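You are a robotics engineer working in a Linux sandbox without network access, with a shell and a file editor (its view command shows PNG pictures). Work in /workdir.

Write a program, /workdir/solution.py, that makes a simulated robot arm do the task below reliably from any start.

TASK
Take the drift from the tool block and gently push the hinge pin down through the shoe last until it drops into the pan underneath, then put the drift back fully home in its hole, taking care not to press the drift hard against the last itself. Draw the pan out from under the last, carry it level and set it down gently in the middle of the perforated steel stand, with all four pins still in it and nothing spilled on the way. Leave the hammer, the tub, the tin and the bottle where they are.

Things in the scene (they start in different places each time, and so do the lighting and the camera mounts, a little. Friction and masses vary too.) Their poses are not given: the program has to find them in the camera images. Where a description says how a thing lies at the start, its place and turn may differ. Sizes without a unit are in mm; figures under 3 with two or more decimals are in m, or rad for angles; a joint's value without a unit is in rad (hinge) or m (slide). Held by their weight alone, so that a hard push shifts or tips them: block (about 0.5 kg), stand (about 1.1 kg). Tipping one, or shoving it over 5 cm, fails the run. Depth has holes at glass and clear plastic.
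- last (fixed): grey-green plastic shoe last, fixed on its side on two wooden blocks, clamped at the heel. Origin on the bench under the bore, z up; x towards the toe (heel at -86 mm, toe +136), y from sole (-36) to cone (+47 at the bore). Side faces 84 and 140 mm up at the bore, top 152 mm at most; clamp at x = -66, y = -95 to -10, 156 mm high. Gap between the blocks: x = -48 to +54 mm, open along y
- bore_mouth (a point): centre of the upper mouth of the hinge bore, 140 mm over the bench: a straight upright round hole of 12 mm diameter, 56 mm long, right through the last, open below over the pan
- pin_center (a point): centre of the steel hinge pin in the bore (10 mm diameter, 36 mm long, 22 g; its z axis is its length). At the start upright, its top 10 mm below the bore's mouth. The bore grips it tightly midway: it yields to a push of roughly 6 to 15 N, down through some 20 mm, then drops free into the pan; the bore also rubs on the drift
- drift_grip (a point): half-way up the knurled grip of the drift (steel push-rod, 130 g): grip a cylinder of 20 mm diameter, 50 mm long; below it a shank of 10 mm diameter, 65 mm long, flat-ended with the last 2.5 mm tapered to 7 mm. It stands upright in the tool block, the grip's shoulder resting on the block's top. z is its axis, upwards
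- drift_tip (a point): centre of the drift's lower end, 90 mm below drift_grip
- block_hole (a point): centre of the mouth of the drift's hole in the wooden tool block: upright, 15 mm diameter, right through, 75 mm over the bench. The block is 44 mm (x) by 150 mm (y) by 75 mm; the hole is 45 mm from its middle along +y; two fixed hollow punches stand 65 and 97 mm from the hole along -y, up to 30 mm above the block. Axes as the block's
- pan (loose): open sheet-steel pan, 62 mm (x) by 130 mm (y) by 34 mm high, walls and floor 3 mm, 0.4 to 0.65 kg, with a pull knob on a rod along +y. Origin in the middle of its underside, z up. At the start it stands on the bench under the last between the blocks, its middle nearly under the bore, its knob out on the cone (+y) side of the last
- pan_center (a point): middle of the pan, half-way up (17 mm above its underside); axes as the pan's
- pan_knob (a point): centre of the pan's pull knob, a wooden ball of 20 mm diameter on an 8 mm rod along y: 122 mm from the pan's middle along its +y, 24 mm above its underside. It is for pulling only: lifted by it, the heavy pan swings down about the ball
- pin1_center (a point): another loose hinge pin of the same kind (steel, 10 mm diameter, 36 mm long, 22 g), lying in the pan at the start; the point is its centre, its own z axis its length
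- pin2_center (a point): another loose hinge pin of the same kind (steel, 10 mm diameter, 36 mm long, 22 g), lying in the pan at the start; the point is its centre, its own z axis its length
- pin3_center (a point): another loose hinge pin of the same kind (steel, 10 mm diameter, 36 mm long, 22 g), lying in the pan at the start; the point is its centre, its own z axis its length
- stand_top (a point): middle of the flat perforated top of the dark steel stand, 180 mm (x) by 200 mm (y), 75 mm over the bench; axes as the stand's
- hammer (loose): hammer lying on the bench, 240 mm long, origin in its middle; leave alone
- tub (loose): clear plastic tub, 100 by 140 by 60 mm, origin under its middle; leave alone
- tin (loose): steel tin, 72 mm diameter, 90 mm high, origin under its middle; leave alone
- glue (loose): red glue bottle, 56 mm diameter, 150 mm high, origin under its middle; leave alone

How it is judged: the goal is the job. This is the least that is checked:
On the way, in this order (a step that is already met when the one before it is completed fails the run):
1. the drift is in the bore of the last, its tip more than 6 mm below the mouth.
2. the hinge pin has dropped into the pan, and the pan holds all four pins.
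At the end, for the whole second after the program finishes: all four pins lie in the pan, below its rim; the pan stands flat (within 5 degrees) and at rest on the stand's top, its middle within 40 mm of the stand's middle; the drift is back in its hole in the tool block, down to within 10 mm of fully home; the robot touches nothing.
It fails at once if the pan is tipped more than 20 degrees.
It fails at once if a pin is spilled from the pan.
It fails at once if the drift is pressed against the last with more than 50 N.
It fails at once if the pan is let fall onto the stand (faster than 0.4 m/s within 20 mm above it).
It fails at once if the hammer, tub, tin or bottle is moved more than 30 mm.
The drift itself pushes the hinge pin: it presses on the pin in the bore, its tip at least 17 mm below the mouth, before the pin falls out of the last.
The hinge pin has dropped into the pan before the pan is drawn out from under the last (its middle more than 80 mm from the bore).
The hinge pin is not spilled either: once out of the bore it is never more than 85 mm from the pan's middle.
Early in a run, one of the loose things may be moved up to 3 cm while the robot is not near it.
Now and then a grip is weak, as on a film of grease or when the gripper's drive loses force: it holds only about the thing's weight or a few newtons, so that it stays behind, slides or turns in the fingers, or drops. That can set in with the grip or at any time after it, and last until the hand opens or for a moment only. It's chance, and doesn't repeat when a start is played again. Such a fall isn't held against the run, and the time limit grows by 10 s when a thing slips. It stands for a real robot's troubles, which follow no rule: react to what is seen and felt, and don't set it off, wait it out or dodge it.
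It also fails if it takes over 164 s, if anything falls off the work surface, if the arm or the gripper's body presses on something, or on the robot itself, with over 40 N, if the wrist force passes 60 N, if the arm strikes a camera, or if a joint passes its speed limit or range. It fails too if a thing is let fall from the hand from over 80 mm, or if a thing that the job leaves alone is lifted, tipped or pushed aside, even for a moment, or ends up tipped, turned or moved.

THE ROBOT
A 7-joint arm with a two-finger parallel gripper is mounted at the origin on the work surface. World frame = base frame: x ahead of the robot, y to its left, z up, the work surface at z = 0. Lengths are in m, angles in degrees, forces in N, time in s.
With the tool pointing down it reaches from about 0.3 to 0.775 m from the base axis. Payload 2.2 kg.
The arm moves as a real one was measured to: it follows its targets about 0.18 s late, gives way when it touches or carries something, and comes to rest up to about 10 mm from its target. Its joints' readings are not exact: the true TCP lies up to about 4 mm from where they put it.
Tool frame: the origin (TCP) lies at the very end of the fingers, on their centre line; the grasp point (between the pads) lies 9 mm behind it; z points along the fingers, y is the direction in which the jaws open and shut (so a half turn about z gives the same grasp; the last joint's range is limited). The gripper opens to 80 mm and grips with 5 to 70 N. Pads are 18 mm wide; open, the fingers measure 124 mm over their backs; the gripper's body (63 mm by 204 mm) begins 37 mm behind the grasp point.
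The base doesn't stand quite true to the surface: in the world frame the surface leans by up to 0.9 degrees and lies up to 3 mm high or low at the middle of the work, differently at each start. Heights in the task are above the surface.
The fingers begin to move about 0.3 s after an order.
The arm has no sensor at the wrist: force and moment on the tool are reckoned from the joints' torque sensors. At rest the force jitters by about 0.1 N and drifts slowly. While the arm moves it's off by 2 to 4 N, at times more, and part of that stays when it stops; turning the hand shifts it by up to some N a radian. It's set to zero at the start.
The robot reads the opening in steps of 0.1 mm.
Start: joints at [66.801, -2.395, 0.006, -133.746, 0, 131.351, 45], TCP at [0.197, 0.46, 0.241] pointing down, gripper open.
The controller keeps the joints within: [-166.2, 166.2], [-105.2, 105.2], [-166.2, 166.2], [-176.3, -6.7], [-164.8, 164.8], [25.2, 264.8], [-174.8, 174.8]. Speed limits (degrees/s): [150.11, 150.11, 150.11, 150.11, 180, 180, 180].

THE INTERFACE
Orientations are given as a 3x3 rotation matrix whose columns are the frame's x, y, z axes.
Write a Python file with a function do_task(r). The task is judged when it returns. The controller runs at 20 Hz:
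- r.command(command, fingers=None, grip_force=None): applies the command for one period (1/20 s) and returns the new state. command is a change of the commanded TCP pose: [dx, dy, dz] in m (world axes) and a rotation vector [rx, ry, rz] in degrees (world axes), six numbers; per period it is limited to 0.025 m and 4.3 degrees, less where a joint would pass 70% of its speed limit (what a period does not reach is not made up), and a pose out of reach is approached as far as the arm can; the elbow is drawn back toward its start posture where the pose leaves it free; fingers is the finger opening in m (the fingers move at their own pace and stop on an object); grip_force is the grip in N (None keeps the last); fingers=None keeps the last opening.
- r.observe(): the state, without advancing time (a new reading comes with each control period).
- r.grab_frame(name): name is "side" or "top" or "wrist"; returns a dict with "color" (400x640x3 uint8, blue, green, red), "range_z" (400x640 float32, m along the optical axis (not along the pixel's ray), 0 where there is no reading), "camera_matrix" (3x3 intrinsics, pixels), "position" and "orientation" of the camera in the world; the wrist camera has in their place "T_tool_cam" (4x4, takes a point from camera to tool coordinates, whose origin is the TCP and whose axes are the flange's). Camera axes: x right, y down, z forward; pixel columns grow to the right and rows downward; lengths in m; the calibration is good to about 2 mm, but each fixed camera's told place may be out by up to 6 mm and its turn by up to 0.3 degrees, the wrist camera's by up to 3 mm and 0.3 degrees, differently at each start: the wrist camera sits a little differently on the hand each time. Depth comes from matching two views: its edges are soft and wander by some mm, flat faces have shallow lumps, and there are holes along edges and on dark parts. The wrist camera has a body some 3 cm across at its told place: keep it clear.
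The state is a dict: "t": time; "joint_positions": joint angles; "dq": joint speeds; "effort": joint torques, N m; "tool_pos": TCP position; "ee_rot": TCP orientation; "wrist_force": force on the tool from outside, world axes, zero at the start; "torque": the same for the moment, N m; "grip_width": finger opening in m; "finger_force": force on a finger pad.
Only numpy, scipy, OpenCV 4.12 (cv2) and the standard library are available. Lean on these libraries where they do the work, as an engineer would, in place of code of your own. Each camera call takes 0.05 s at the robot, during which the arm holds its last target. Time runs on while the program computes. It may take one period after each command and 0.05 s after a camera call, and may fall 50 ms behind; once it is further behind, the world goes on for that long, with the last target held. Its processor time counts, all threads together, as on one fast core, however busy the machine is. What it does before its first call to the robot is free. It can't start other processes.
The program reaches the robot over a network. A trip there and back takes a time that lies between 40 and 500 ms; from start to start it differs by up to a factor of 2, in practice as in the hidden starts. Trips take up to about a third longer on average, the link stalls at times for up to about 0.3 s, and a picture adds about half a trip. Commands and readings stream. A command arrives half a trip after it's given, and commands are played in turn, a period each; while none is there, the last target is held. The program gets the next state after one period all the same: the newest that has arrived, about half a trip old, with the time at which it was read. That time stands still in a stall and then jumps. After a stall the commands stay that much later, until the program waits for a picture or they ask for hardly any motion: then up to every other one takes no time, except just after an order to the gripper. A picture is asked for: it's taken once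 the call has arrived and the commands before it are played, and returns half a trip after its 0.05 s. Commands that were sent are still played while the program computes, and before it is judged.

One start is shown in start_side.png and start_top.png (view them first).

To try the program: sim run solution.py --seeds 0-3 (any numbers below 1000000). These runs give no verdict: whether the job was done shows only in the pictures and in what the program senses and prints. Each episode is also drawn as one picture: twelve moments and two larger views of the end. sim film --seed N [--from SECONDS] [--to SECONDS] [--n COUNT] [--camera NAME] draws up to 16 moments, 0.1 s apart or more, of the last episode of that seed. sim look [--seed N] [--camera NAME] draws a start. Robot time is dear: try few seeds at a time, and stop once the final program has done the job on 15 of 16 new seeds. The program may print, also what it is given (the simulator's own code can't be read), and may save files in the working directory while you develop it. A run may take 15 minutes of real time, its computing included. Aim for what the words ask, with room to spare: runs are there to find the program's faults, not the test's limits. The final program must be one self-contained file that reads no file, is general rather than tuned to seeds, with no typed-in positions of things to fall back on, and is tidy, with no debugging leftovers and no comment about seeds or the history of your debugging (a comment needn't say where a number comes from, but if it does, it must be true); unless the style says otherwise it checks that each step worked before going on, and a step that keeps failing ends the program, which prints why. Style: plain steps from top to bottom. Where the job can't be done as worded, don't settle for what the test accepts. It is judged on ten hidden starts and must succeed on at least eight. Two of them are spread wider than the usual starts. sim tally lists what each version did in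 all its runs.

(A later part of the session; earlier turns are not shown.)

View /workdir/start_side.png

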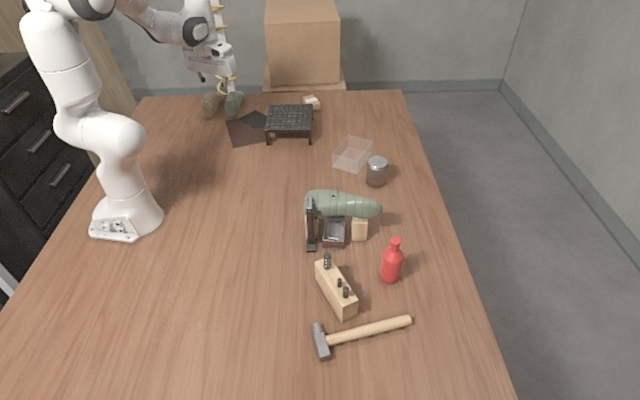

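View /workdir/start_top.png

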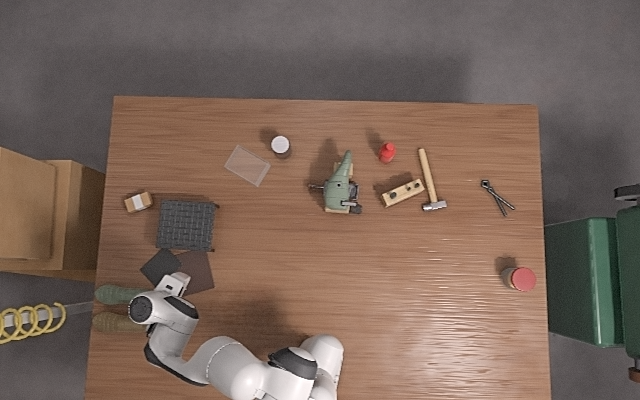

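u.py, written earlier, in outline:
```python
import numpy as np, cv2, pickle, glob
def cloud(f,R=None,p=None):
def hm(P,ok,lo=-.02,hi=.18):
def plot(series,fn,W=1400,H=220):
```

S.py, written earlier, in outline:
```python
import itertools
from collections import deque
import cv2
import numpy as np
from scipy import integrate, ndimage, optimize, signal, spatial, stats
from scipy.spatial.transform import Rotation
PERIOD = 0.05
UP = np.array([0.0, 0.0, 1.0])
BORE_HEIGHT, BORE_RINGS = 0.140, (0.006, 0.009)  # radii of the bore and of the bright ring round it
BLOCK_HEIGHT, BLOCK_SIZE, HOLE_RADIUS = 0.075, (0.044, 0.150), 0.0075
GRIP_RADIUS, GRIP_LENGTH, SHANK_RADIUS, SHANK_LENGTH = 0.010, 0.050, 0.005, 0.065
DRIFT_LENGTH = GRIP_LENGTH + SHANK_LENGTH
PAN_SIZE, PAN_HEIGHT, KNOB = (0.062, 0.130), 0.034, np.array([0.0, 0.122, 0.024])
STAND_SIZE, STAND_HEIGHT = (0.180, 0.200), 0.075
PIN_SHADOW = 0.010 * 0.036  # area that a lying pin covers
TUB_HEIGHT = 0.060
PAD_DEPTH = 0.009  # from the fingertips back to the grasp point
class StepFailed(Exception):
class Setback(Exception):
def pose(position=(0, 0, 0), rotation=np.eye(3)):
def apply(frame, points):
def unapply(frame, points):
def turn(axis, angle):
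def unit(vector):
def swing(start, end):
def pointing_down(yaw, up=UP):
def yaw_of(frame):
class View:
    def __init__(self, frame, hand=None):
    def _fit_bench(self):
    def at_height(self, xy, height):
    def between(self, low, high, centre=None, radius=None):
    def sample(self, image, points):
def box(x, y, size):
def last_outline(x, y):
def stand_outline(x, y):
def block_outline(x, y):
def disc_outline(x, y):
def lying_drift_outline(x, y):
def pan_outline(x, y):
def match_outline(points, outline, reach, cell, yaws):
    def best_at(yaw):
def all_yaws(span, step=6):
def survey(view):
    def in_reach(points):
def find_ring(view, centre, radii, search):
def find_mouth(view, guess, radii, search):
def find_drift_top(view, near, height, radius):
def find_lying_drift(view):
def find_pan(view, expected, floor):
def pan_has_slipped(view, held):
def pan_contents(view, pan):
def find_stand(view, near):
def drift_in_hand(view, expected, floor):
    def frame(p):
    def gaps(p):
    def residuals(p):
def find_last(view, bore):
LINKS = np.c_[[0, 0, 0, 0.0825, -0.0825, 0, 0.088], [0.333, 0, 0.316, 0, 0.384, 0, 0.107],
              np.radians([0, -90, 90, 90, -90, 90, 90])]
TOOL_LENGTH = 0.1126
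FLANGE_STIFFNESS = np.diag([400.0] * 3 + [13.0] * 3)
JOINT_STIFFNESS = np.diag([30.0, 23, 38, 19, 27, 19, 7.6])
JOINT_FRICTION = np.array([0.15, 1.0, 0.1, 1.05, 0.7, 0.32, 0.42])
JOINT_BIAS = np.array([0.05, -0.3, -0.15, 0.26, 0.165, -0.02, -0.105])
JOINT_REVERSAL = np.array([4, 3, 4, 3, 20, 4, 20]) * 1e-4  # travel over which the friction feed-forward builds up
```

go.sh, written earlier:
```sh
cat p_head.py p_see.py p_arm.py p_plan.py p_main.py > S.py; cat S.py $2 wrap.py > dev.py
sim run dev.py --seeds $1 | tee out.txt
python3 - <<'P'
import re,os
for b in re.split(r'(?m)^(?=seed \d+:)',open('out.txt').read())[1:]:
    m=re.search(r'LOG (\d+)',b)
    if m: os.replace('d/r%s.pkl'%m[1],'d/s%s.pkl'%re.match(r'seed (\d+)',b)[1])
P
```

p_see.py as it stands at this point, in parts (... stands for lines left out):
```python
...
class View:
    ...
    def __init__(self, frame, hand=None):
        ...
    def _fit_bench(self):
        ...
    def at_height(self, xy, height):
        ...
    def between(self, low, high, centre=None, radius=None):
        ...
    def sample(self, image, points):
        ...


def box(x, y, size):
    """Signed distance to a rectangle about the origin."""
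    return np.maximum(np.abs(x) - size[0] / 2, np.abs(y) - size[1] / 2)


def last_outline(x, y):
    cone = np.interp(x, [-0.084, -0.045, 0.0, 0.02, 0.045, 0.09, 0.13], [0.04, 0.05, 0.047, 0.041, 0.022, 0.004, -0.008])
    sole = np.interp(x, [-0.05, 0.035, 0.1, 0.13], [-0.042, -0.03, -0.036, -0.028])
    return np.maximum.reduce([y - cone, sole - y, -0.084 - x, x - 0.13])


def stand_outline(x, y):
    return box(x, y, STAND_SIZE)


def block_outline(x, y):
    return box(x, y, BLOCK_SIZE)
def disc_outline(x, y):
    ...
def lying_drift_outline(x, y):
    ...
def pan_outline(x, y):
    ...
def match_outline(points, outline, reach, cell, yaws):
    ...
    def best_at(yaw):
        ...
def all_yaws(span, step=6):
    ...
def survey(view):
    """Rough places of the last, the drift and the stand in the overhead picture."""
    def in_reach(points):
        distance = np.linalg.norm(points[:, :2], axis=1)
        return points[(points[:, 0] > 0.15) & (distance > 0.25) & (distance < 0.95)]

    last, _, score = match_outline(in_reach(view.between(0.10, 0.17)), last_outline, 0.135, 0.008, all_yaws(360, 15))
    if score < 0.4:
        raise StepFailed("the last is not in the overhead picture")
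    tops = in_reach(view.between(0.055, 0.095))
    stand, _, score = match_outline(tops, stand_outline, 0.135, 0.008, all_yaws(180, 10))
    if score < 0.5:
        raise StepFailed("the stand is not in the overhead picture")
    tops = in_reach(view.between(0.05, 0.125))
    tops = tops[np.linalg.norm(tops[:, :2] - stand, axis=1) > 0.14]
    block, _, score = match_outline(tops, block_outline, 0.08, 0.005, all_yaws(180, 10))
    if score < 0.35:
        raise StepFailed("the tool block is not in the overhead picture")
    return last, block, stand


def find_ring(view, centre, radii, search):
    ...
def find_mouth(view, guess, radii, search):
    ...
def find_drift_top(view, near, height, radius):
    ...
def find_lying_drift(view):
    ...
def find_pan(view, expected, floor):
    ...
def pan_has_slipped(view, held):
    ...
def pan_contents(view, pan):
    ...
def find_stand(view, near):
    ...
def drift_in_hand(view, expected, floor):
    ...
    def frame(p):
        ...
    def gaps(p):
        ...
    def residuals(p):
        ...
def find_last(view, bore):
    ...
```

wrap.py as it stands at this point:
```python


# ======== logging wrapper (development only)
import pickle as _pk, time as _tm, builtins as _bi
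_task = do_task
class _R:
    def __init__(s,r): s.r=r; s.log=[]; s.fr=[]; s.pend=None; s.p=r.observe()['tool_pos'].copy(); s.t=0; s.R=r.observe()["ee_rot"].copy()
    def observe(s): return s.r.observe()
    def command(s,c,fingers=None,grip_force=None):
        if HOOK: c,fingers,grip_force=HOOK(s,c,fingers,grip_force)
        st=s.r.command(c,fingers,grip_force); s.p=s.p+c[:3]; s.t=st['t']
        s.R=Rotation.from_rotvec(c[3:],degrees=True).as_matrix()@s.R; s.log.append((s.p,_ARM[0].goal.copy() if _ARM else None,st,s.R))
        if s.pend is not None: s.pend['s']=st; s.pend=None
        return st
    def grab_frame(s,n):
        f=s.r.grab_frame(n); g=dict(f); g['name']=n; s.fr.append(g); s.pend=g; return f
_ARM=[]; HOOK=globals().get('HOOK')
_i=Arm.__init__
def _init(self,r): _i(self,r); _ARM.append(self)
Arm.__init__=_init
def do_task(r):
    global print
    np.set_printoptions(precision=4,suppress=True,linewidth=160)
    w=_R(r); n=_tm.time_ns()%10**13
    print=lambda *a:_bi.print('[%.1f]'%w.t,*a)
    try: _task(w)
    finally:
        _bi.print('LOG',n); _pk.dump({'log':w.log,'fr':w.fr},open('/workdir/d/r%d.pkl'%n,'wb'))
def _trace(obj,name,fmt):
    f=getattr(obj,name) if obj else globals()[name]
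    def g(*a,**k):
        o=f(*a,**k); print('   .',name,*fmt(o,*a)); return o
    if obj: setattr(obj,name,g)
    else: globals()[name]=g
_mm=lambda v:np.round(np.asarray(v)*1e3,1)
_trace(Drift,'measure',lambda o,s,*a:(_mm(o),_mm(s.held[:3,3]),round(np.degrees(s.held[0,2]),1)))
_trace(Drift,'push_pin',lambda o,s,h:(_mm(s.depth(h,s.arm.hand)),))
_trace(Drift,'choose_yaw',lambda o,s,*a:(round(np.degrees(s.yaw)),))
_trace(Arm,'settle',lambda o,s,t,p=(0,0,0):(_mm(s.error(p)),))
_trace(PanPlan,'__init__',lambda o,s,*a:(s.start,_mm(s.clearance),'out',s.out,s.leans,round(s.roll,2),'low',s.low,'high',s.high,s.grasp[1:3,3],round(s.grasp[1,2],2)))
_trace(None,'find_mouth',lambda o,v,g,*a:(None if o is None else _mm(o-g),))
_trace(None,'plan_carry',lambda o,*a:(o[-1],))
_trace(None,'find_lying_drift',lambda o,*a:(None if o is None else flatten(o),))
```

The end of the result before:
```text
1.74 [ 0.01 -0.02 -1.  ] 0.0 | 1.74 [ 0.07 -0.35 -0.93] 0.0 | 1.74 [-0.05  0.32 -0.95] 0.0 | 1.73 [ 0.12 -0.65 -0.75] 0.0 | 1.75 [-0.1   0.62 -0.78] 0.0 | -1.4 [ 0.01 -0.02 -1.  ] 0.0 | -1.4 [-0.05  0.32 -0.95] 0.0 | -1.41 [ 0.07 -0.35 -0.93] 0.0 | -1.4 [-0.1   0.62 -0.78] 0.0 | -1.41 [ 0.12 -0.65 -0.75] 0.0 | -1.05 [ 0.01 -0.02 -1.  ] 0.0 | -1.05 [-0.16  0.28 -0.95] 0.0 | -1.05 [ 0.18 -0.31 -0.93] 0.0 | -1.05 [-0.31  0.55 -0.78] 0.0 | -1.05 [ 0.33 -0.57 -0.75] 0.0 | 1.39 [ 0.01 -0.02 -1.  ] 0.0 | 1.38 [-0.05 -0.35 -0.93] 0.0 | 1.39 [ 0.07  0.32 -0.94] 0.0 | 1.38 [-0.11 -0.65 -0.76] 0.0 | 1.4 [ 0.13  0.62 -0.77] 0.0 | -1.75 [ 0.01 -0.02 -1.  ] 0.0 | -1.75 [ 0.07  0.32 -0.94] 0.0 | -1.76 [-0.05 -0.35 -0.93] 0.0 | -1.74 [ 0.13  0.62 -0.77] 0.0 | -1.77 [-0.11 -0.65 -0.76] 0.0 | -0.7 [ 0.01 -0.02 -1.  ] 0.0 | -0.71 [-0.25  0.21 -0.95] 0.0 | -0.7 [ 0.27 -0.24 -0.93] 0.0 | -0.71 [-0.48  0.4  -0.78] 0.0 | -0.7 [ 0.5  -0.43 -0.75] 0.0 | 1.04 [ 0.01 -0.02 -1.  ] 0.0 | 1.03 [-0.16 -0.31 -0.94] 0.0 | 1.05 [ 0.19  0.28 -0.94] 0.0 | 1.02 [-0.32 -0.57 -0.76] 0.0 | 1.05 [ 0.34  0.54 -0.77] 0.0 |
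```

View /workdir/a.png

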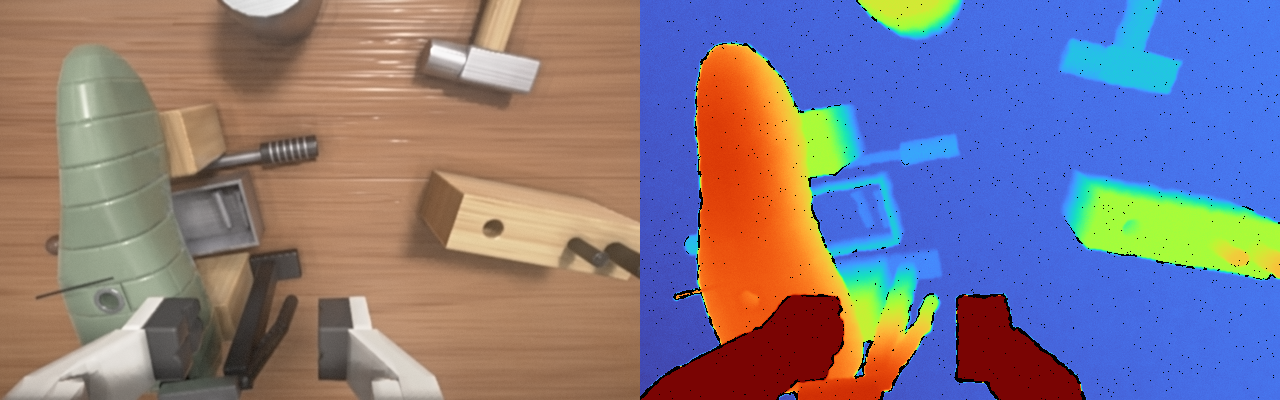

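```bash
cd /workdir; python3 -c "
from u import *
import S
d=pickle.load(open('d/s14.pkl','rb'));f=d['fr'][-1];v=S.View(f,S.pose(f['s']['tool_pos'],f['s']['ee_rot']));ly=S.find_lying_drift(v)
ob=v.between(.03,.17)[::9]
for ln in (0,.35):
  g=S.Drift._lying_grasps(ly,[ln],[np.pi])[0];print(g)
  P=S.unapply(g,ob)
  for lo,hi in S.HAND_BOXES:
    m=((P>lo-.004)&(P<hi+.004)).all(1);print(m.sum(),ob[m][::max(1,m.sum()//6)])
"
```

```text
[[ 0.1667 -0.9859  0.0117  0.6146]
 [-0.9858 -0.1668 -0.017  -0.2423]
 [ 0.0187 -0.0087 -0.9998  0.01  ]
 [ 0.      0.      0.      1.    ]]
228 [[ 0.7148 -0.2137  0.085 ]
 [ 0.711  -0.2394  0.094 ]
 [ 0.7086 -0.2272  0.0932]
 [ 0.7058 -0.2336  0.0945]
 [ 0.7062 -0.2541  0.0787]
 [ 0.7028 -0.2454  0.0679]]
0 []
0 []
[[ 0.1525 -0.9859  0.0682  0.6151]
 [-0.9202 -0.1668 -0.354  -0.2454]
 [ 0.3604 -0.0087 -0.9327  0.0106]
 [ 0.      0.      0.      1.    ]]
384 [[ 0.7148 -0.2137  0.085 ]
 [ 0.7034 -0.231   0.0845]
 [ 0.6419 -0.1763  0.0833]
 [ 0.6285 -0.1787  0.082 ]
 [ 0.6138 -0.1861  0.0811]
 [ 0.5044 -0.222   0.082 ]]
1600 [[ 0.6479 -0.1726  0.1145]
 [ 0.6333 -0.1718  0.1341]
 [ 0.6228 -0.1672  0.1459]
 [ 0.6062 -0.1715  0.1343]
 [ 0.5968 -0.1541  0.1471]
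 [ 0.5753 -0.1722  0.1348]
 [ 0.5538 -0.1618  0.1395]]
0 []
```

```bash
cd /workdir; cp S.py solution.py; wc -l solution.py; awk 'length>120{print FILENAME": "FNR}' solution.py; python3 -m pyflakes solution.py 2>&1 | head; cat p_main.py
```

```text
1300 solution.py
solution.py: 139
solution.py: 1127
# ---------------------------------------------------------------- handling the drift

HANGING_DRIFT = pose([0, 0, SHANK_LENGTH + GRIP_LENGTH / 2 - PAD_DEPTH], turn("x", np.pi))
DRIFT_WEIGHT = 1.3
PIN_FREE_DEPTH = 0.038  # with the drift's tip this deep, the pin is well past where the bore grips it


class Hole:
    """An upright hole that takes the drift."""

    def __init__(self, name, mouth, up, height, radii):
        self.name, self.mouth, self.up, self.height, self.radii = name, mouth, up, height, radii


class Drift:
    """The drift and the moves made with it. `held` is its pose in the hand, as last seen."""

    YAWS = sorted(np.radians(np.arange(-90, 91, 15)), key=abs)

    def __init__(self, arm, obstacles):
        self.arm, self.obstacles = arm, obstacles
        self.held, self.yaw = HANGING_DRIFT, 0.0

    def depth(self, hole, hand):
        return (hole.mouth - apply(hand, self.held[:3, 3])) @ hole.up

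    def hand_for(self, hole, depth, yaw):
        """Hand pose that holds the drift on the hole's axis, its tip this far below the mouth."""
        rotation = pointing_down(yaw, hole.up)
        rotation = swing(rotation @ self.held[:3, 2], hole.up) @ rotation
        return pose(hole.mouth - depth * hole.up - rotation @ self.held[:3, 3], rotation)

    def move_to(self, hole, depth, speed=0.25, force_limit=18.0):
        self.arm.move(self.hand_for(hole, depth, self.yaw), speed, force_limit)

    def choose_yaw(self, hole):
        """Keep the hand's turn about the drift if there is room for that at the hole; else find one that has."""
        yaws = [self.yaw, *self.YAWS]
        hands = [self.hand_for(hole, SHANK_LENGTH, yaw) for yaw in yaws]
        best = roomiest(hands, self.obstacles)
        if best is None:
            raise StepFailed(f"there is no room for the hand at the {hole.name}")
        self.yaw = next(yaw for yaw, hand in zip(yaws, hands) if hand is best)

    def measure(self, view, floor):
        """Update the pose in the hand; returns how far the drift has slid along the fingers."""
        for tilt in (0, 0.25, -0.25, 0.5, -0.5):
            seen = drift_in_hand(view, turn("y", tilt) @ self.held[:3, :3], floor)
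            if seen is not None:
                break
        else:
            raise Setback("the drift is not where it should be in the fingers")
        slide = np.linalg.norm(seen[:3, 3]) - np.linalg.norm(self.held[:3, 3])
        self.held = seen
        return abs(slide)

    def take(self, hole, top):
        """Grip the drift that stands in the hole."""
        self.held, self.yaw = HANGING_DRIFT, 0.0
        self.choose_yaw(hole)
        middle = top + GRIP_LENGTH / 2 * unit(hole.mouth - top)
        self._grip(pose(middle - PAD_DEPTH * hole.up, pointing_down(self.yaw, hole.up)))

    def _grip(self, grasp, opening=NARROW):
        self.arm.reach(grasp, opening)
        self.arm.grasp("drift", 2 * GRIP_RADIUS, 70)
        self.arm.load = DRIFT_WEIGHT

    def take_from_bench(self, near, overhead):
        """Grip the lying drift with the hand leaning back by 45 degrees, so that it can then be held upright."""
        arm = self.arm
        for _ in range(2):
            view = look_down(arm, near[:2] - [0.02, 0], 0.22)
            lying = find_lying_drift(view)
            if lying is None:
                raise Setback("the dropped drift has rolled away")
            obstacles = np.vstack([view.between(0.03, 0.17)[::9], self.obstacles])
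            grasp = roomiest(self._lying_grasps(lying, [np.pi / 4], [0]), obstacles)
            if grasp is not None:
                self._grip(grasp)
                self.yaw = np.clip(yaw_of(grasp), -np.pi / 2, np.pi / 2)
                tip = lying @ pose([SHANK_LENGTH + GRIP_LENGTH / 2, 0, 0], turn("y", -np.pi / 2))
                self.held = np.linalg.inv(grasp) @ tip
                arm.rise_to(OVER_ALL + SHANK_LENGTH + GRIP_LENGTH / 2)
                return
            # It lies awkwardly: first move it, as it lies, to a bare part of the bench.
            # Jaws that come down askew turn it square as they close.
            sides = [side + skew for skew in (0, 0.35, -0.35, 0.7, -0.7) for side in (0, np.pi)]
            grasp = roomiest(self._lying_grasps(lying, [0, -0.35, 0.35, -0.7, 0.7], sides), obstacles)
            if grasp is None:
                break
            self._grip(grasp, opening=0.052)
            arm.rise_to(OVER_ALL + 0.02)
            near = view.at_height(bare_spot(overhead, near), GRIP_RADIUS)
            tipwards = np.sign(grasp[:3, 0] @ lying[:3, 0])
            spin = np.copysign(np.pi / 2, -near[1] * tipwards) - yaw_of(grasp)  # leaves its tip pointing inwards
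            hand = pose(near, turn("z", spin)) @ shifted(grasp, -lying[:3, 3])
            arm.move(shifted(hand, OVER_ALL * UP))
            arm.move(shifted(hand, 0.02 * UP), 0.2)
            arm.move(hand, 0.03)
            arm.rest()
            arm.release(NARROW)
        raise StepFailed("there is no room for the hand at the dropped drift")

    @staticmethod
    def _lying_grasps(lying, leans, sides):
        """Grasps across the lying drift's grip, but none that overturns the last joint or cramps the arm."""
        hands = [lying @ pose([0.004, 0, 0.005], turn("z", side) @ turn("y", -lean) @ pointing_down(0))
                 @ pose([0, 0, PAD_DEPTH]) for side in sides for lean in leans]
        return [hand for hand in hands
                if abs(yaw_of(hand)) < np.radians(105) and np.linalg.norm(apply(hand, [0, 0, -0.22])[:2]) > 0.36]

    def draw_from(self, hole):
        """Lift the drift out of the hole and clear of everything; if it slides on the way, let it back in."""
        arm = self.arm
        arm.move(shifted(arm.goal, max(self.depth(hole, arm.goal) - 0.02, 0) * hole.up), 0.05, force_limit=30)
        if self.measure(arm.look(pause=0.3), hole.height + 0.008) > 0.006 or arm.grip_is_weak:
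            self.leave_in(hole)
            raise Setback(f"the drift slid in the fingers on its way out of the {hole.name}")
        self.move_to(hole, -0.015, 0.06, force_limit=30)
        arm.rise_to(OVER_ALL + np.linalg.norm(self.held[:3, 3]))

    def enter(self, hole):
        """Carry the drift over the hole, aim by eye, and lower its tip into the mouth."""
        arm = self.arm
        self.choose_yaw(hole)
        self.move_to(hole, hole.height - OVER_ALL)
        hover = 0.025
        for _ in range(5):
            self.move_to(hole, -hover, 0.1)
            view = arm.look()
            arm.resync()
            self.measure(view, hole.height + 0.008)
            mouth = find_mouth(view, hole.mouth, hole.radii, 0.012)
            if mouth is None:
                mouth = find_mouth(view, hole.mouth, hole.radii, 0.045)
            if mouth is None:
                print(f"The mouth of the {hole.name} is not to be seen; looking from higher up.")
                hover += 0.015
                continue
            hole.mouth = mouth
            self.move_to(hole, -0.005, 0.03)
            arm.settle(0.0011, self.held[:3, 3], rounds=3)
            self.move_to(hole, 0.011, 0.02)
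            arm.rest()
            if self.depth(hole, arm.hand) > 0.006 and self._is_in(hole):
                return
            print(f"The drift missed the {hole.name}; aiming again.")
        raise StepFailed(f"the drift does not go into the {hole.name}")

    def _is_in(self, hole):
        """A weak grip lets the hand go down while the drift stays on the rim, so look as well."""
        self.measure(self.arm.look(pause=0), hole.height + 0.008)
        return self.depth(hole, self.arm.hand) > 0.005

    def push_pin(self, bore):
        """Push down, a little further each time, until the tip is seen to be past the tight part of the bore."""
        arm = self.arm
        before = self.held
        target = PIN_FREE_DEPTH + 0.014
        for _ in range(6):
            self.move_to(bore, target, 0.014, force_limit=35)
            self.measure(arm.look(pause=0.5), bore.height + 0.008)
            depth = self.depth(bore, arm.hand)
            if depth > PIN_FREE_DEPTH:
                return np.linalg.norm(before[:3, 3]) - np.linalg.norm(self.held[:3, 3])
            target = max(self.depth(bore, arm.goal) + 0.008, PIN_FREE_DEPTH + 0.014)
        raise StepFailed("the hinge pin does not yield")

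    def leave_in(self, hole):
        """Lower the drift until its shoulder rests on the mouth, and let go."""
        self.move_to(hole, SHANK_LENGTH + 0.001, 0.04, force_limit=25)
        self.arm.rest()
        if self.depth(hole, self.arm.hand) < SHANK_LENGTH / 3:
            raise StepFailed(f"the drift sticks in the {hole.name}")
        self.arm.release(NARROW)


def look_down(arm, xy, height, yaw=0.0):
    arm.rise_to(OVER_ALL)
    arm.move(pose(np.r_[xy[:2], height], pointing_down(yaw)))
    view = arm.look()
    arm.resync()
    return view


def drift_standing_in(view, hole):
    """Centre of the drift's top if it stands in the hole, at any depth, or None."""
    points = view.between(hole.height + GRIP_LENGTH - 0.006, hole.height + DRIFT_LENGTH + 0.006, hole.mouth, 0.03)
    if len(points) < 100:
        return None
    top = hole.height + np.percentile(points[:, 2], 80) - hole.mouth[2]
    return find_drift_top(view, hole.mouth, top, 0.04)


def tall_things(views, home):
    """Points that could be in the way of the hand at a hole, without the drift's own."""
    points = np.vstack([view.between(0.088, 0.17)[::2 if view.hand is None else 12] for view in views])
    return points[np.linalg.norm(points[:, :2] - home.mouth[:2], axis=1) > 0.035]


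def recover_drift(arm, drift, home, bore, overhead):
    """Find the drift after a setback and grip it again. Returns the hole it is in, or None if it hangs free."""
    lost_at = arm.hand[:3, 3]
    holes = sorted((home, bore), key=lambda hole: np.linalg.norm((hole.mouth - lost_at)[:2]))
    midway = (home.mouth + bore.mouth) / 2
    arm.rise_to(holes[0].height + DRIFT_LENGTH + 0.02)
    for place in (holes[0].mouth, holes[1].mouth, midway + [0.12, 0, 0], midway - [0.1, 0, 0]):
        view = look_down(arm, place, 0.285)
        for hole in holes:
            top = drift_standing_in(view, hole)
            if top is not None:
                drift.take(hole, top)
                return hole
        lying = find_lying_drift(view)
        if lying is not None:
            drift.take_from_bench(lying[:3, 3], overhead)
            return None
    raise StepFailed("the drift was dropped and is nowhere to be seen")


def push_pin_and_return_drift(arm, drift, home, bore, overhead):
    pushed = False
    for attempt in range(5):
        try:
            if attempt == 0:
                drift.take(home, home.mouth + GRIP_LENGTH * home.up)
                hole = home
            elif arm.is_holding:
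                arm.rise_to(OVER_ALL + DRIFT_LENGTH)
                drift.measure(arm.look(), 0.16)
                hole = None
            else:
                hole = recover_drift(arm, drift, home, bore, overhead)
            if not pushed:
                if hole is home:
                    drift.draw_from(home)
                if hole is not bore:
                    drift.enter(bore)
                slide = drift.push_pin(bore)
                hole, pushed = bore, True
                print("The hinge pin is pushed out.")
                if slide > 0.006 or arm.grip_is_weak:
                    drift.leave_in(bore)
                    raise Setback("the grip on the drift gave way while pushing")
            if hole is bore:
                drift.draw_from(bore)
            if hole is not home:
                drift.enter(home)
            drift.leave_in(home)
            top = drift_standing_in(look_down(arm, home.mouth, 0.2, drift.yaw), home)
            if top is None or (top - home.mouth) @ home.up > GRIP_LENGTH + 0.004:
                raise Setback("the drift is not fully home")
            print("The drift is back home.")
            return
        except Setback as setback:
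            print(f"Setback: {setback}.")
            if arm.gripped and not arm.is_holding:
                arm.release(NARROW)
    raise StepFailed("the drift keeps slipping")


# ---------------------------------------------------------------- handling the pan

PAN_WEIGHT = 6.0


def look_at_pan(arm, expected, ahead=0.0):
    """Pose of the pan near the expected one, on the bench or on the stand, and the picture."""
    arm.opening = WIDE
    view = look_down(arm, apply(expected, [0, 0.01 + ahead, 0]), max(expected[2, 3] + 0.14, OVER_ALL),
                     yaw_of(expected) + np.pi / 2)
    for floor in sorted((0.0, STAND_HEIGHT), key=lambda floor: abs(floor - expected[2, 3])):
        pan = find_pan(view, expected, floor)
        if pan is not None:
            return pan, view
    raise StepFailed("the pan is not to be seen standing flat")


def pull_pan(arm, plan):
    """Draw the pan out by its knob."""
    def hand_at(share):
        return plan.frame @ plan.pulling(share)[1]

    arm.reach(hand_at(0), NARROW)
    arm.grasp("knob", 0.019, 40)
    arm.follow(hand_at, 1.0 + np.linalg.norm((plan.out - plan.start)[:2]) / 0.06 + np.abs(np.diff(plan.track[:, 3])).sum())
    arm.settle(0.004, rounds=1)
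    arm.release(NARROW)
    arm.move(arm.goal @ pose([0, 0, -0.04]))


def carry_pan(arm, pan, grasp, way, goal):
    """Grip the pan across its middle, take it level along the way, and set it down at the goal."""
    arm.reach(pan @ grasp, WIDE)
    arm.grasp("pan", PAN_SIZE[0], 70)
    held = np.linalg.inv(arm.hand) @ pan
    arm.load = PAN_WEIGHT
    passed = []
    try:
        for place in way:
            arm.move(place @ grasp, 0.1 if place is way[-1] else 0.06)
            passed.append(place)
            if place is way[0]:
                arm.settle(0.002, rounds=1)
            # Check the grip just off the ground, and again before crossing to the goal.
            if (place is way[0] or place is way[-2]) and (pan_has_slipped(arm.look(0.2), held) or arm.grip_is_weak):
                raise Setback("the grip on the pan gave way")
    except Setback:
        if arm.is_holding:
            for place in reversed(passed):
                arm.move(place @ grasp, 0.1, force_limit=30)
            set_down(arm, pan @ grasp)
        raise
    set_down(arm, goal @ grasp)


def set_down(arm, hand):
    arm.move(shifted(hand, -0.002 * UP), 0.013, force_limit=35)
    arm.load = 0.0
    arm.wait(0.4)
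    arm.rest()
    arm.release(WIDE)
    arm.move(arm.goal @ pose([0, 0, -0.04]))


def next_plan(room, pan, pulled_by):
    """A plan to lift the pan if it has come out far enough for that, or else a plan to pull it."""
    plans = []
    if pulled_by and unapply(room.last, pan[:3, 3])[1] > pulled_by.out[1] - 0.015:
        plans.append(PanPlan(room, pan, pulled_by))
    if not plans or plans[0].clearance < min(0.002, pulled_by.clearance - 0.003):
        plans.append(PanPlan(room, pan))
    best = max(plans, key=lambda plan: plan.clearance)
    if best.clearance < -0.003:
        raise StepFailed("there is no room to get the pan out")
    return best


def move_pan_to_stand(arm, room, pan, stand):
    """Returns the pan's pose on the stand and the picture that shows it."""
    def on_stand(frame):
        return stand @ planar(0, 0, 0, yaw_of(frame) - yaw_of(stand))

    pulled_by = None
    for _ in range(6):
        try:
            if unapply(stand, pan[:3, 3])[2] > -0.02:  # on the stand, but off its middle
                expected = on_stand(pan)
                way = [shifted(pan, 0.015 * UP), shifted(expected, 0.015 * UP)]
                carry_pan(arm, pan, pan_grasp([0, 0.006, 0.017]), way, expected)
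            elif (plan := next_plan(room, pan, pulled_by)).pull:
                pulled_by, expected = plan, plan.frame @ planar(*plan.out)
                pull_pan(arm, plan)
            else:
                places = plan.lifting() + plan_carry(room, plan.high, plan.grasp, stand)
                way = [plan.frame @ planar(*place) for place in places]
                expected = on_stand(way[-1])
                carry_pan(arm, pan, plan.grasp, way, expected)
        except Setback as setback:
            print(f"Setback: {setback}.")
            if arm.gripped == "pan":
                expected = planar(*arm.hand[:2, 3], 0, yaw_of(arm.hand) - np.pi / 2)
            else:
                expected = pan
            if arm.gripped:
                arm.release(WIDE if arm.gripped == "pan" else NARROW)
        under_last = max(0.13 - np.linalg.norm(expected[:3, 3] - room.last[:3, 3]), 0)
        pan, view = look_at_pan(arm, expected, ahead=under_last)
        offset = unapply(stand, pan[:3, 3])
        if np.linalg.norm(offset) < 0.02:
            print(f"The pan is on the stand, {1000 * np.linalg.norm(offset[:2]):.0f} mm from its middle.")
            return pan, view
    raise StepFailed("the pan does not get to the stand")


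def lay_pins_down(arm, pan, view):
    """The hinge pin may land on end, standing above the rim: tip it over with the closed fingertips."""
    for attempt in range(4):
        pins = pan_contents(view, pan)
        standing = pins[pins[:, 2] > PAN_HEIGHT - 0.003]
        if len(standing) < 25:
            cells = np.unique(np.round(pins[:, :2] / 0.0015), axis=0)
            count = len(cells) * 0.0015 ** 2 / PIN_SHADOW
            if count < 3.3:
                raise StepFailed(f"only about {count:.1f} pins are to be seen in the pan")
            print(f"All pins lie below the rim; they cover as much of the floor as {count:.1f} pins.")
            return
        if attempt == 3:
            break
        x, y, _ = np.median(standing, axis=0)
        # Tip it along the pan, towards the longer stretch of bare floor.
        ahead = pins[pins[:, 2] < 0.016, 1] - y
        bare = {side: np.percentile(np.r_[side * ahead[side * ahead > 0.007], 0.062 - side * y], 3) for side in (1, -1)}
        sides = [side for side in bare if abs(y - 0.023 * side) < 0.048]
        side = max(sides, key=bare.get)
        start, end = (pan @ pose([np.clip(x, -0.008, 0.008), np.clip(y + side * along, -0.048, 0.048), 0.025],
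                                 pointing_down(np.pi / 2)) for along in (-0.023, 0.012))
        arm.opening = 0.001
        arm.move(start @ pose([0, 0, -0.025]), 0.08)
        arm.settle(0.003, rounds=2)
        arm.move(start, 0.04)
        arm.move(end, 0.03)
        arm.wait(0.3)
        arm.move(end @ pose([0, 0, -0.04]))
        pan, view = look_at_pan(arm, pan)
    raise StepFailed("a pin keeps standing on end in the pan")


# ---------------------------------------------------------------- the job

def do_job(r):
    arm = Arm(r)

    # 1. Find things roughly from overhead.
    overhead = View(r.grab_frame("top"))
    last_xy, block_xy, stand_xy = survey(overhead)

    # 2. Look closely at the bore and at the drift.
    last_view = look_down(arm, last_xy, 0.25)
    mouth = find_mouth(last_view, last_view.at_height(last_xy, BORE_HEIGHT), BORE_RINGS, 0.035)
    if mouth is None:
        raise StepFailed("the wrist camera does not find the bore")
    bore = Hole("bore", mouth, last_view.up, BORE_HEIGHT, BORE_RINGS)
    last = find_last(last_view, mouth)
    block_view = look_down(arm, block_xy, 0.22)
    top = find_drift_top(block_view, block_xy, BLOCK_HEIGHT + GRIP_LENGTH, 0.1)
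    if top is None:
        raise StepFailed("the wrist camera does not find the drift")
    home = Hole("block", top - GRIP_LENGTH * block_view.up, block_view.up, BLOCK_HEIGHT, [HOLE_RADIUS])

    # 3. Push the pin out and put the drift back.
    drift = Drift(arm, tall_things([overhead, last_view, block_view], home))
    push_pin_and_return_drift(arm, drift, home, bore, overhead)

    # 4. Look at the stand, the pan and what is round them.
    overhead = View(r.grab_frame("top"))
    arm.opening = WIDE
    across = yaw_of(last) + np.pi / 2
    stand_view = look_down(arm, stand_xy + 0.015 * last[:2, 1], 0.28, across)
    stand = find_stand(stand_view, stand_xy)
    pan_view = look_down(arm, apply(last, [0, 0.17, 0]), 0.27, across)
    pan = find_pan(pan_view, last, 0.0)
    if pan is None:
        raise StepFailed("the wrist camera does not find the pan")
    room = Room([stand_view, pan_view], overhead, last_view, last, pan, stand)

    # 5. Draw the pan out, carry it to the stand and set it down.
    pan, view = move_pan_to_stand(arm, room, pan, stand)

    # 6. See that all the pins lie flat.
    lay_pins_down(arm, pan, view)


def do_task(r):
    try:
        do_job(r)
        print("Done.")
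    except (StepFailed, Setback) as reason:
        print(f"Stopped: {reason}.")
```

```bash
cd /workdir; python3 - <<'E'
def sub(s,a,b):
    assert a in s,a
    return s.replace(a,b)
m=open('p_main.py').read()
m=sub(m,"    arm.follow(hand_at, 1.0 + np.linalg.norm((plan.out - plan.start)[:2]) / 0.06 + np.abs(np.diff(plan.track[:, 3])).sum())","    length, turning = np.linalg.norm((plan.out - plan.start)[:2]), np.abs(np.diff(plan.track[:, 3])).sum()\n    arm.follow(hand_at, 1.0 + length / 0.06 + turning / 0.8)")
m=sub(m,"np.clip(x, -0.008, 0.008)","np.clip(x, -0.007, 0.007)")
m=sub(m,'''until the tip is seen to be past the tight part of the bore."""''','''until the tip is seen to be past the tight part of the bore.

        Returns how far the drift slid up between the fingers.
        """''')
m=sub(m,'''        target = PIN_FREE_DEPTH + 0.014
''','''        first = target = PIN_FREE_DEPTH + 0.014  # the arm gives way by some of this
''')
m=sub(m,'''            depth = self.depth(bore, arm.hand)
            if depth > PIN_FREE_DEPTH:''','''            if self.depth(bore, arm.hand) > PIN_FREE_DEPTH:''')
m=sub(m,"+ 0.008, PIN_FREE_DEPTH + 0.014)","+ 0.008, first)")
m=sub(m,'''def look_down(arm, xy, height, yaw=0.0):
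''','''def look_down(arm, xy, height, yaw=0.0):
    """A wrist picture with the empty hand over a place."""
''')
m=sub(m,'''def push_pin_and_return_drift(arm, drift, home, bore, overhead):
''','''def push_pin_and_return_drift(arm, drift, home, bore, overhead):
    """Take, push, put back. After a setback the drift is gripped again and the steps go on from where it is."""
''')
m=sub(m,'''def set_down(arm, hand):
''','''def set_down(arm, hand):
    """Lower the pan slowly, hand its weight over to what is under it, and let go."""
''')
m=sub(m,'''"""Returns the pan's pose on the stand and the picture that shows it."""''','''"""Pull, then carry, looking at the pan after each move. Returns its pose on the stand and the picture."""''')
open('p_main.py','w').write(m)
s=open('p_see.py').read()
s=sub(s,"    cone = np.interp(x, [-0.084, -0.045, 0.0, 0.02, 0.045, 0.09, 0.13], [0.04,","    cone = np.interp(x, [-0.084, -0.045, 0.0, 0.02, 0.045, 0.09, 0.13],\n                     [0.04,")
s=sub(s,"def stand_outline","def stand_outline").replace("def last_outline(x, y):","# Each outline gives the signed distance to a thing as seen from above, in its own frame.\n\ndef last_outline(x, y):")
s=sub(s,'"""Rough places of the last, the drift and the stand','"""Rough places of the last, the tool block and the stand')
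open('p_see.py','w').write(s)
w=open('wrap.py').read()
w=w.replace("    try: _task(w)\n","    try:\n        _task(w); w.grab_frame('top')\n")
open('wrap.py','w').write(w)
E
cat > chk.py <<'E'
from u import *
import sys
o=[]
for n in sys.argv[1:]:
    d=pickle.load(open('d/s%s.pkl'%n,'rb'));T=[f['color'] for f in d['fr'] if f['name']=='top'];W=[f['color'] for f in d['fr'] if f['name']=='wrist'][-1]
    g=[cv2.cvtColor(t,6) for t in T];sl=np.s_[100:300,140:500]
    a=np.dstack([g[0],g[0],g[-2]])[sl];b=np.dstack([g[-2],g[-2],g[-1]])[sl]
    r=np.hstack([cv2.resize(a,None,fx=1.7,fy=1.7),cv2.resize(b,None,fx=1.7,fy=1.7),cv2.resize(W,(544,340))]);cv2.putText(r,n,(5,25),0,.8,(0,255,255),2);o.append(r)
cv2.imwrite('a.png',np.vstack(o))
E
bash go.sh 100-105 | grep -v -E "drawn|measure|plan_carry|peaks_|choose|find_mouth|LOG" | cut -c1-170; python3 chk.py 100 101 102 103 104 105
```

View /workdir/a.png

```text
seed 100: ran (102.07 s, 3.78 s of it while the program computed)
  peaks (forces smoothed over 0.04 s; joint_speed as a share of its limit): {'wrist_N': 7.66, 'joint_speed': 0.39}
  printed:
    [13.7]    . settle [-1.3  0.3 -1.6]
    [22.2]    . settle [0.  0.4 0.5]
    [28.7]    . push_pin 46.5
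    [28.7] The hinge pin is pushed out.
    [36.0]    . settle [-0.2 -0.7  0.5]
    [44.2] The drift is back home.
    [52.3]    . __init__ [0.0094 0.0044 0.     0.0977] 12.9 out [ 0.0075  0.1365  0.     -0.0081] [0.     0.0374] -0.0 low [ 0.0075  0.1365  0.015  -0.0081] high [ 0.0075
    [57.3]    . settle [-0.8 -1.5 -0.7]
    [63.9]    . settle [-0.4  1.7 -2. ]
    [68.4]    . __init__ [ 0.0075  0.1335  0.     -0.036 ] 18.5 out [ 0.0075  0.1335  0.     -0.036 ] [0. 0.] 0.0 low [ 0.0075  0.1335  0.015  -0.036 ] high [ 0.0075  0.1
    [73.1]    . settle [ 0.4 -1.7 -0.3]
    [77.1]    . settle [ 0.2 -1.5  0.4]
    [92.3] The pan is on the stand, 4 mm from its middle.
    [94.7]    . settle [-0.2 -0.8  2.1]
    [99.6] All pins lie below the rim; they cover as much of the floor as 3.9 pins.
    [99.6] Done.
seed 101: ran (115.8 s, 4.63 s of it while the program computed)
  peaks (forces smoothed over 0.04 s; joint_speed as a share of its limit): {'wrist_N': 7.27, 'joint_speed': 0.4}
  printed:
    [14.7]    . settle [-1.  -0.2 -0.3]
    [17.8] The grip on the drift is weak (4 N); gripping again.
    [29.4]    . settle [-0.2  0.9  0. ]
    [31.0] The drift missed the bore; aiming again.
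    [34.6]    . settle [0.2 0.6 0.8]
    [41.4]    . push_pin 44.5
    [41.4] The hinge pin is pushed out.
    [50.2]    . settle [-0.5 -0.4 -0.2]
    [59.0] The drift is back home.
    [68.4]    . __init__ [0.0016 0.0125 0.     0.028 ] 9.7 out [-0.0471  0.1882  0.      0.4557] [-0.0477  0.    ] -0.21 low [-0.0471  0.1882  0.015   0.4557] high [-0.04
    [74.2]    . settle [ 0.1 -0.9 -0.8]
    [82.6]    . settle [-1.1 -0.5 -3.7]
    [87.6]    . __init__ [-0.0476  0.1875  0.      0.4279] 10.8 out [-0.0476  0.1875  0.      0.4279] [-0.  0.] -0.0 low [-0.0476  0.1875  0.015   0.4279] high [-0.0476  
    [94.2]    . settle [ 0.7 -0.7  0.3]
    [97.5]    . settle [ 0.2 -0.1 -0.9]
    [113.0] The pan is on the stand, 5 mm from its middle.
    [113.0] All pins lie below the rim; they cover as much of the floor as 4.1 pins.
    [113.0] Done.
seed 102: ran (107.06 s, 4.13 s of it while the program computed)
  peaks (forces smoothed over 0.04 s; joint_speed as a share of its limit): {'wrist_N': 7.74, 'joint_speed': 0.47}
  printed:
    [13.8]    . settle [-1.4 -0.2 -1.8]
    [23.6]    . settle [-0.4  0.5  1. ]
    [30.6]    . push_pin 45.5
    [30.6] The hinge pin is pushed out.
    [41.2]    . settle [-0.2  0.1 -0.4]
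    [49.9] The drift is back home.
    [58.5]    . __init__ [0.004  0.0043 0.     0.0698] 17.9 out [0.0024 0.14   0.     0.    ] [0. 0.] 0.0 low [0.0024 0.14   0.015  0.    ] high [0.0024 0.14   0.1    0. 
    [63.1]    . settle [-0.6 -0.1 -0. ]
    [69.0]    . settle [-0.   3.9 -1.1]
    [74.0]    . __init__ [ 0.0009  0.1365  0.     -0.0419] 18.5 out [ 0.0009  0.1365  0.     -0.0419] [0. 0.] 0.0 low [ 0.0009  0.1365  0.015  -0.0419] high [ 0.0009  0.1
    [77.6]    . settle [-0.7  0.1 -0.1]
    [80.9]    . settle [-0.4 -0.8 -1.3]
    [95.5] The pan is on the stand, 3 mm from its middle.
    [99.3]    . settle [-1.8 -0.4 -3.1]
    [104.3] All pins lie below the rim; they cover as much of the floor as 3.8 pins.
    [104.3] Done.
seed 103: ran (107.37 s, 3.27 s of it while the program computed)
  peaks (forces smoothed over 0.04 s; joint_speed as a share of its limit): {'wrist_N': 6.8, 'joint_speed': 0.3}
  printed:
    [15.2]    . settle [-0.2  0.7 -0.4]
    [28.6]    . settle [ 0.2  1.  -0.3]
    [35.8]    . push_pin 46.8
    [35.8] The hinge pin is pushed out.
    [47.5]    . settle [-0.7 -0.4  0. ]
    [56.6] The drift is back home.
    [65.8]    . __init__ [ 0.0104 -0.0068  0.      0.0419] 11.7 out [0.0094 0.14   0.     0.    ] [0. 0.] 0.0 low [0.0094 0.14   0.015  0.    ] high [0.0094 0.14   0.1   
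    [70.3]    . settle [-0.6 -0.9 -0.1]
    [76.3]    . settle [-1.4  1.6 -2.7]
    [81.3]    . __init__ [ 0.0093  0.137   0.     -0.0278] 21.1 out [ 0.0093  0.137   0.     -0.0278] [0. 0.] 0.0 low [ 0.0093  0.137   0.015  -0.0278] high [ 0.0093  0.1
    [84.9]    . settle [-0.5 -0.5 -0.1]
    [89.4]    . settle [ 0.1 -0.3 -0.7]
    [104.5] The pan is on the stand, 6 mm from its middle.
    [104.5] All pins lie below the rim; they cover as much of the floor as 4.0 pins.
    [104.5] Done.
seed 104: ran (103.78 s, 3.25 s of it while the program computed)
  peaks (forces smoothed over 0.04 s; joint_speed as a share of its limit): {'wrist_N': 7.62, 'joint_speed': 0.3}
  printed:
    [11.9]    . settle [-1.5  0.1 -0.7]
    [20.8]    . settle [-0.5  0.   0.9]
    [27.4]    . push_pin 47.7
    [27.4] The hinge pin is pushed out.
    [37.8]    . settle [-0.7 -0.3 -0.7]
    [46.1] The drift is back home.
    [54.5]    . __init__ [0.0004 0.009  0.     0.0279] 18.5 out [-0.0002  0.14    0.      0.    ] [0. 0.] 0.0 low [-0.0002  0.14    0.015   0.    ] high [-0.0002  0.14   
    [59.1]    . settle [-0.7 -0.1  0.1]
    [65.7]    . settle [-0.6  1.5 -0.9]
    [70.4]    . __init__ [-0.0005  0.1388  0.     -0.0279] 23.1 out [-0.0005  0.1388  0.     -0.0279] [0. 0.] 0.0 low [-0.0005  0.1388  0.015  -0.0279] high [-0.0005  0.1
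    [75.2]    . settle [ 0.1 -0.9 -0.6]
    [79.4]    . settle [ 0.2 -0.1 -0.7]
    [94.0] The pan is on the stand, 6 mm from its middle.
    [96.3]    . settle [-0.6 -1.4  1.6]
    [101.0] All pins lie below the rim; they cover as much of the floor as 3.9 pins.
    [101.0] Done.
seed 105: ran (100.69 s, 5.39 s of it while the program computed)
  peaks (forces smoothed over 0.04 s; joint_speed as a share of its limit): {'wrist_N': 6.82, 'joint_speed': 0.38}
  printed:
    [11.9]    . settle [ 0.4 -1.8  1.1]
    [23.4]    . settle [-0.   0.7 -0.6]
    [29.8]    . push_pin 43.3
    [29.8] The hinge pin is pushed out.
    [38.4]    . settle [-0.7 -0.7  0. ]
    [46.7] The drift is back home.
    [55.4]    . __init__ [ 0.0025 -0.0009  0.      0.0419] 5.1 out [-0.0579  0.1851  0.      0.5891] [ 0.1412 -0.    ] -0.3 low [-0.0579  0.1851  0.015   0.5891] high [-0
    [61.8]    . settle [ 0.4  0.9 -0.5]
    [70.1]    . settle [-1.2  0.3 -2.8]
    [75.0]    . __init__ [-0.0593  0.1809  0.      0.5332] 10.2 out [-0.0593  0.1809  0.      0.5332] [0.0004 0.    ] -0.0 low [-0.0593  0.1809  0.015   0.5332] high [-0.
    [80.8]    . settle [ 0.3 -0.7 -0.3]
    [83.7]    . settle [-0.1  0.9 -1. ]
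    [98.0] The pan is on the stand, 6 mm from its middle.
    [98.0] All pins lie below the rim; they cover as much of the floor as 4.2 pins.
    [98.0] Done.
6 run
```

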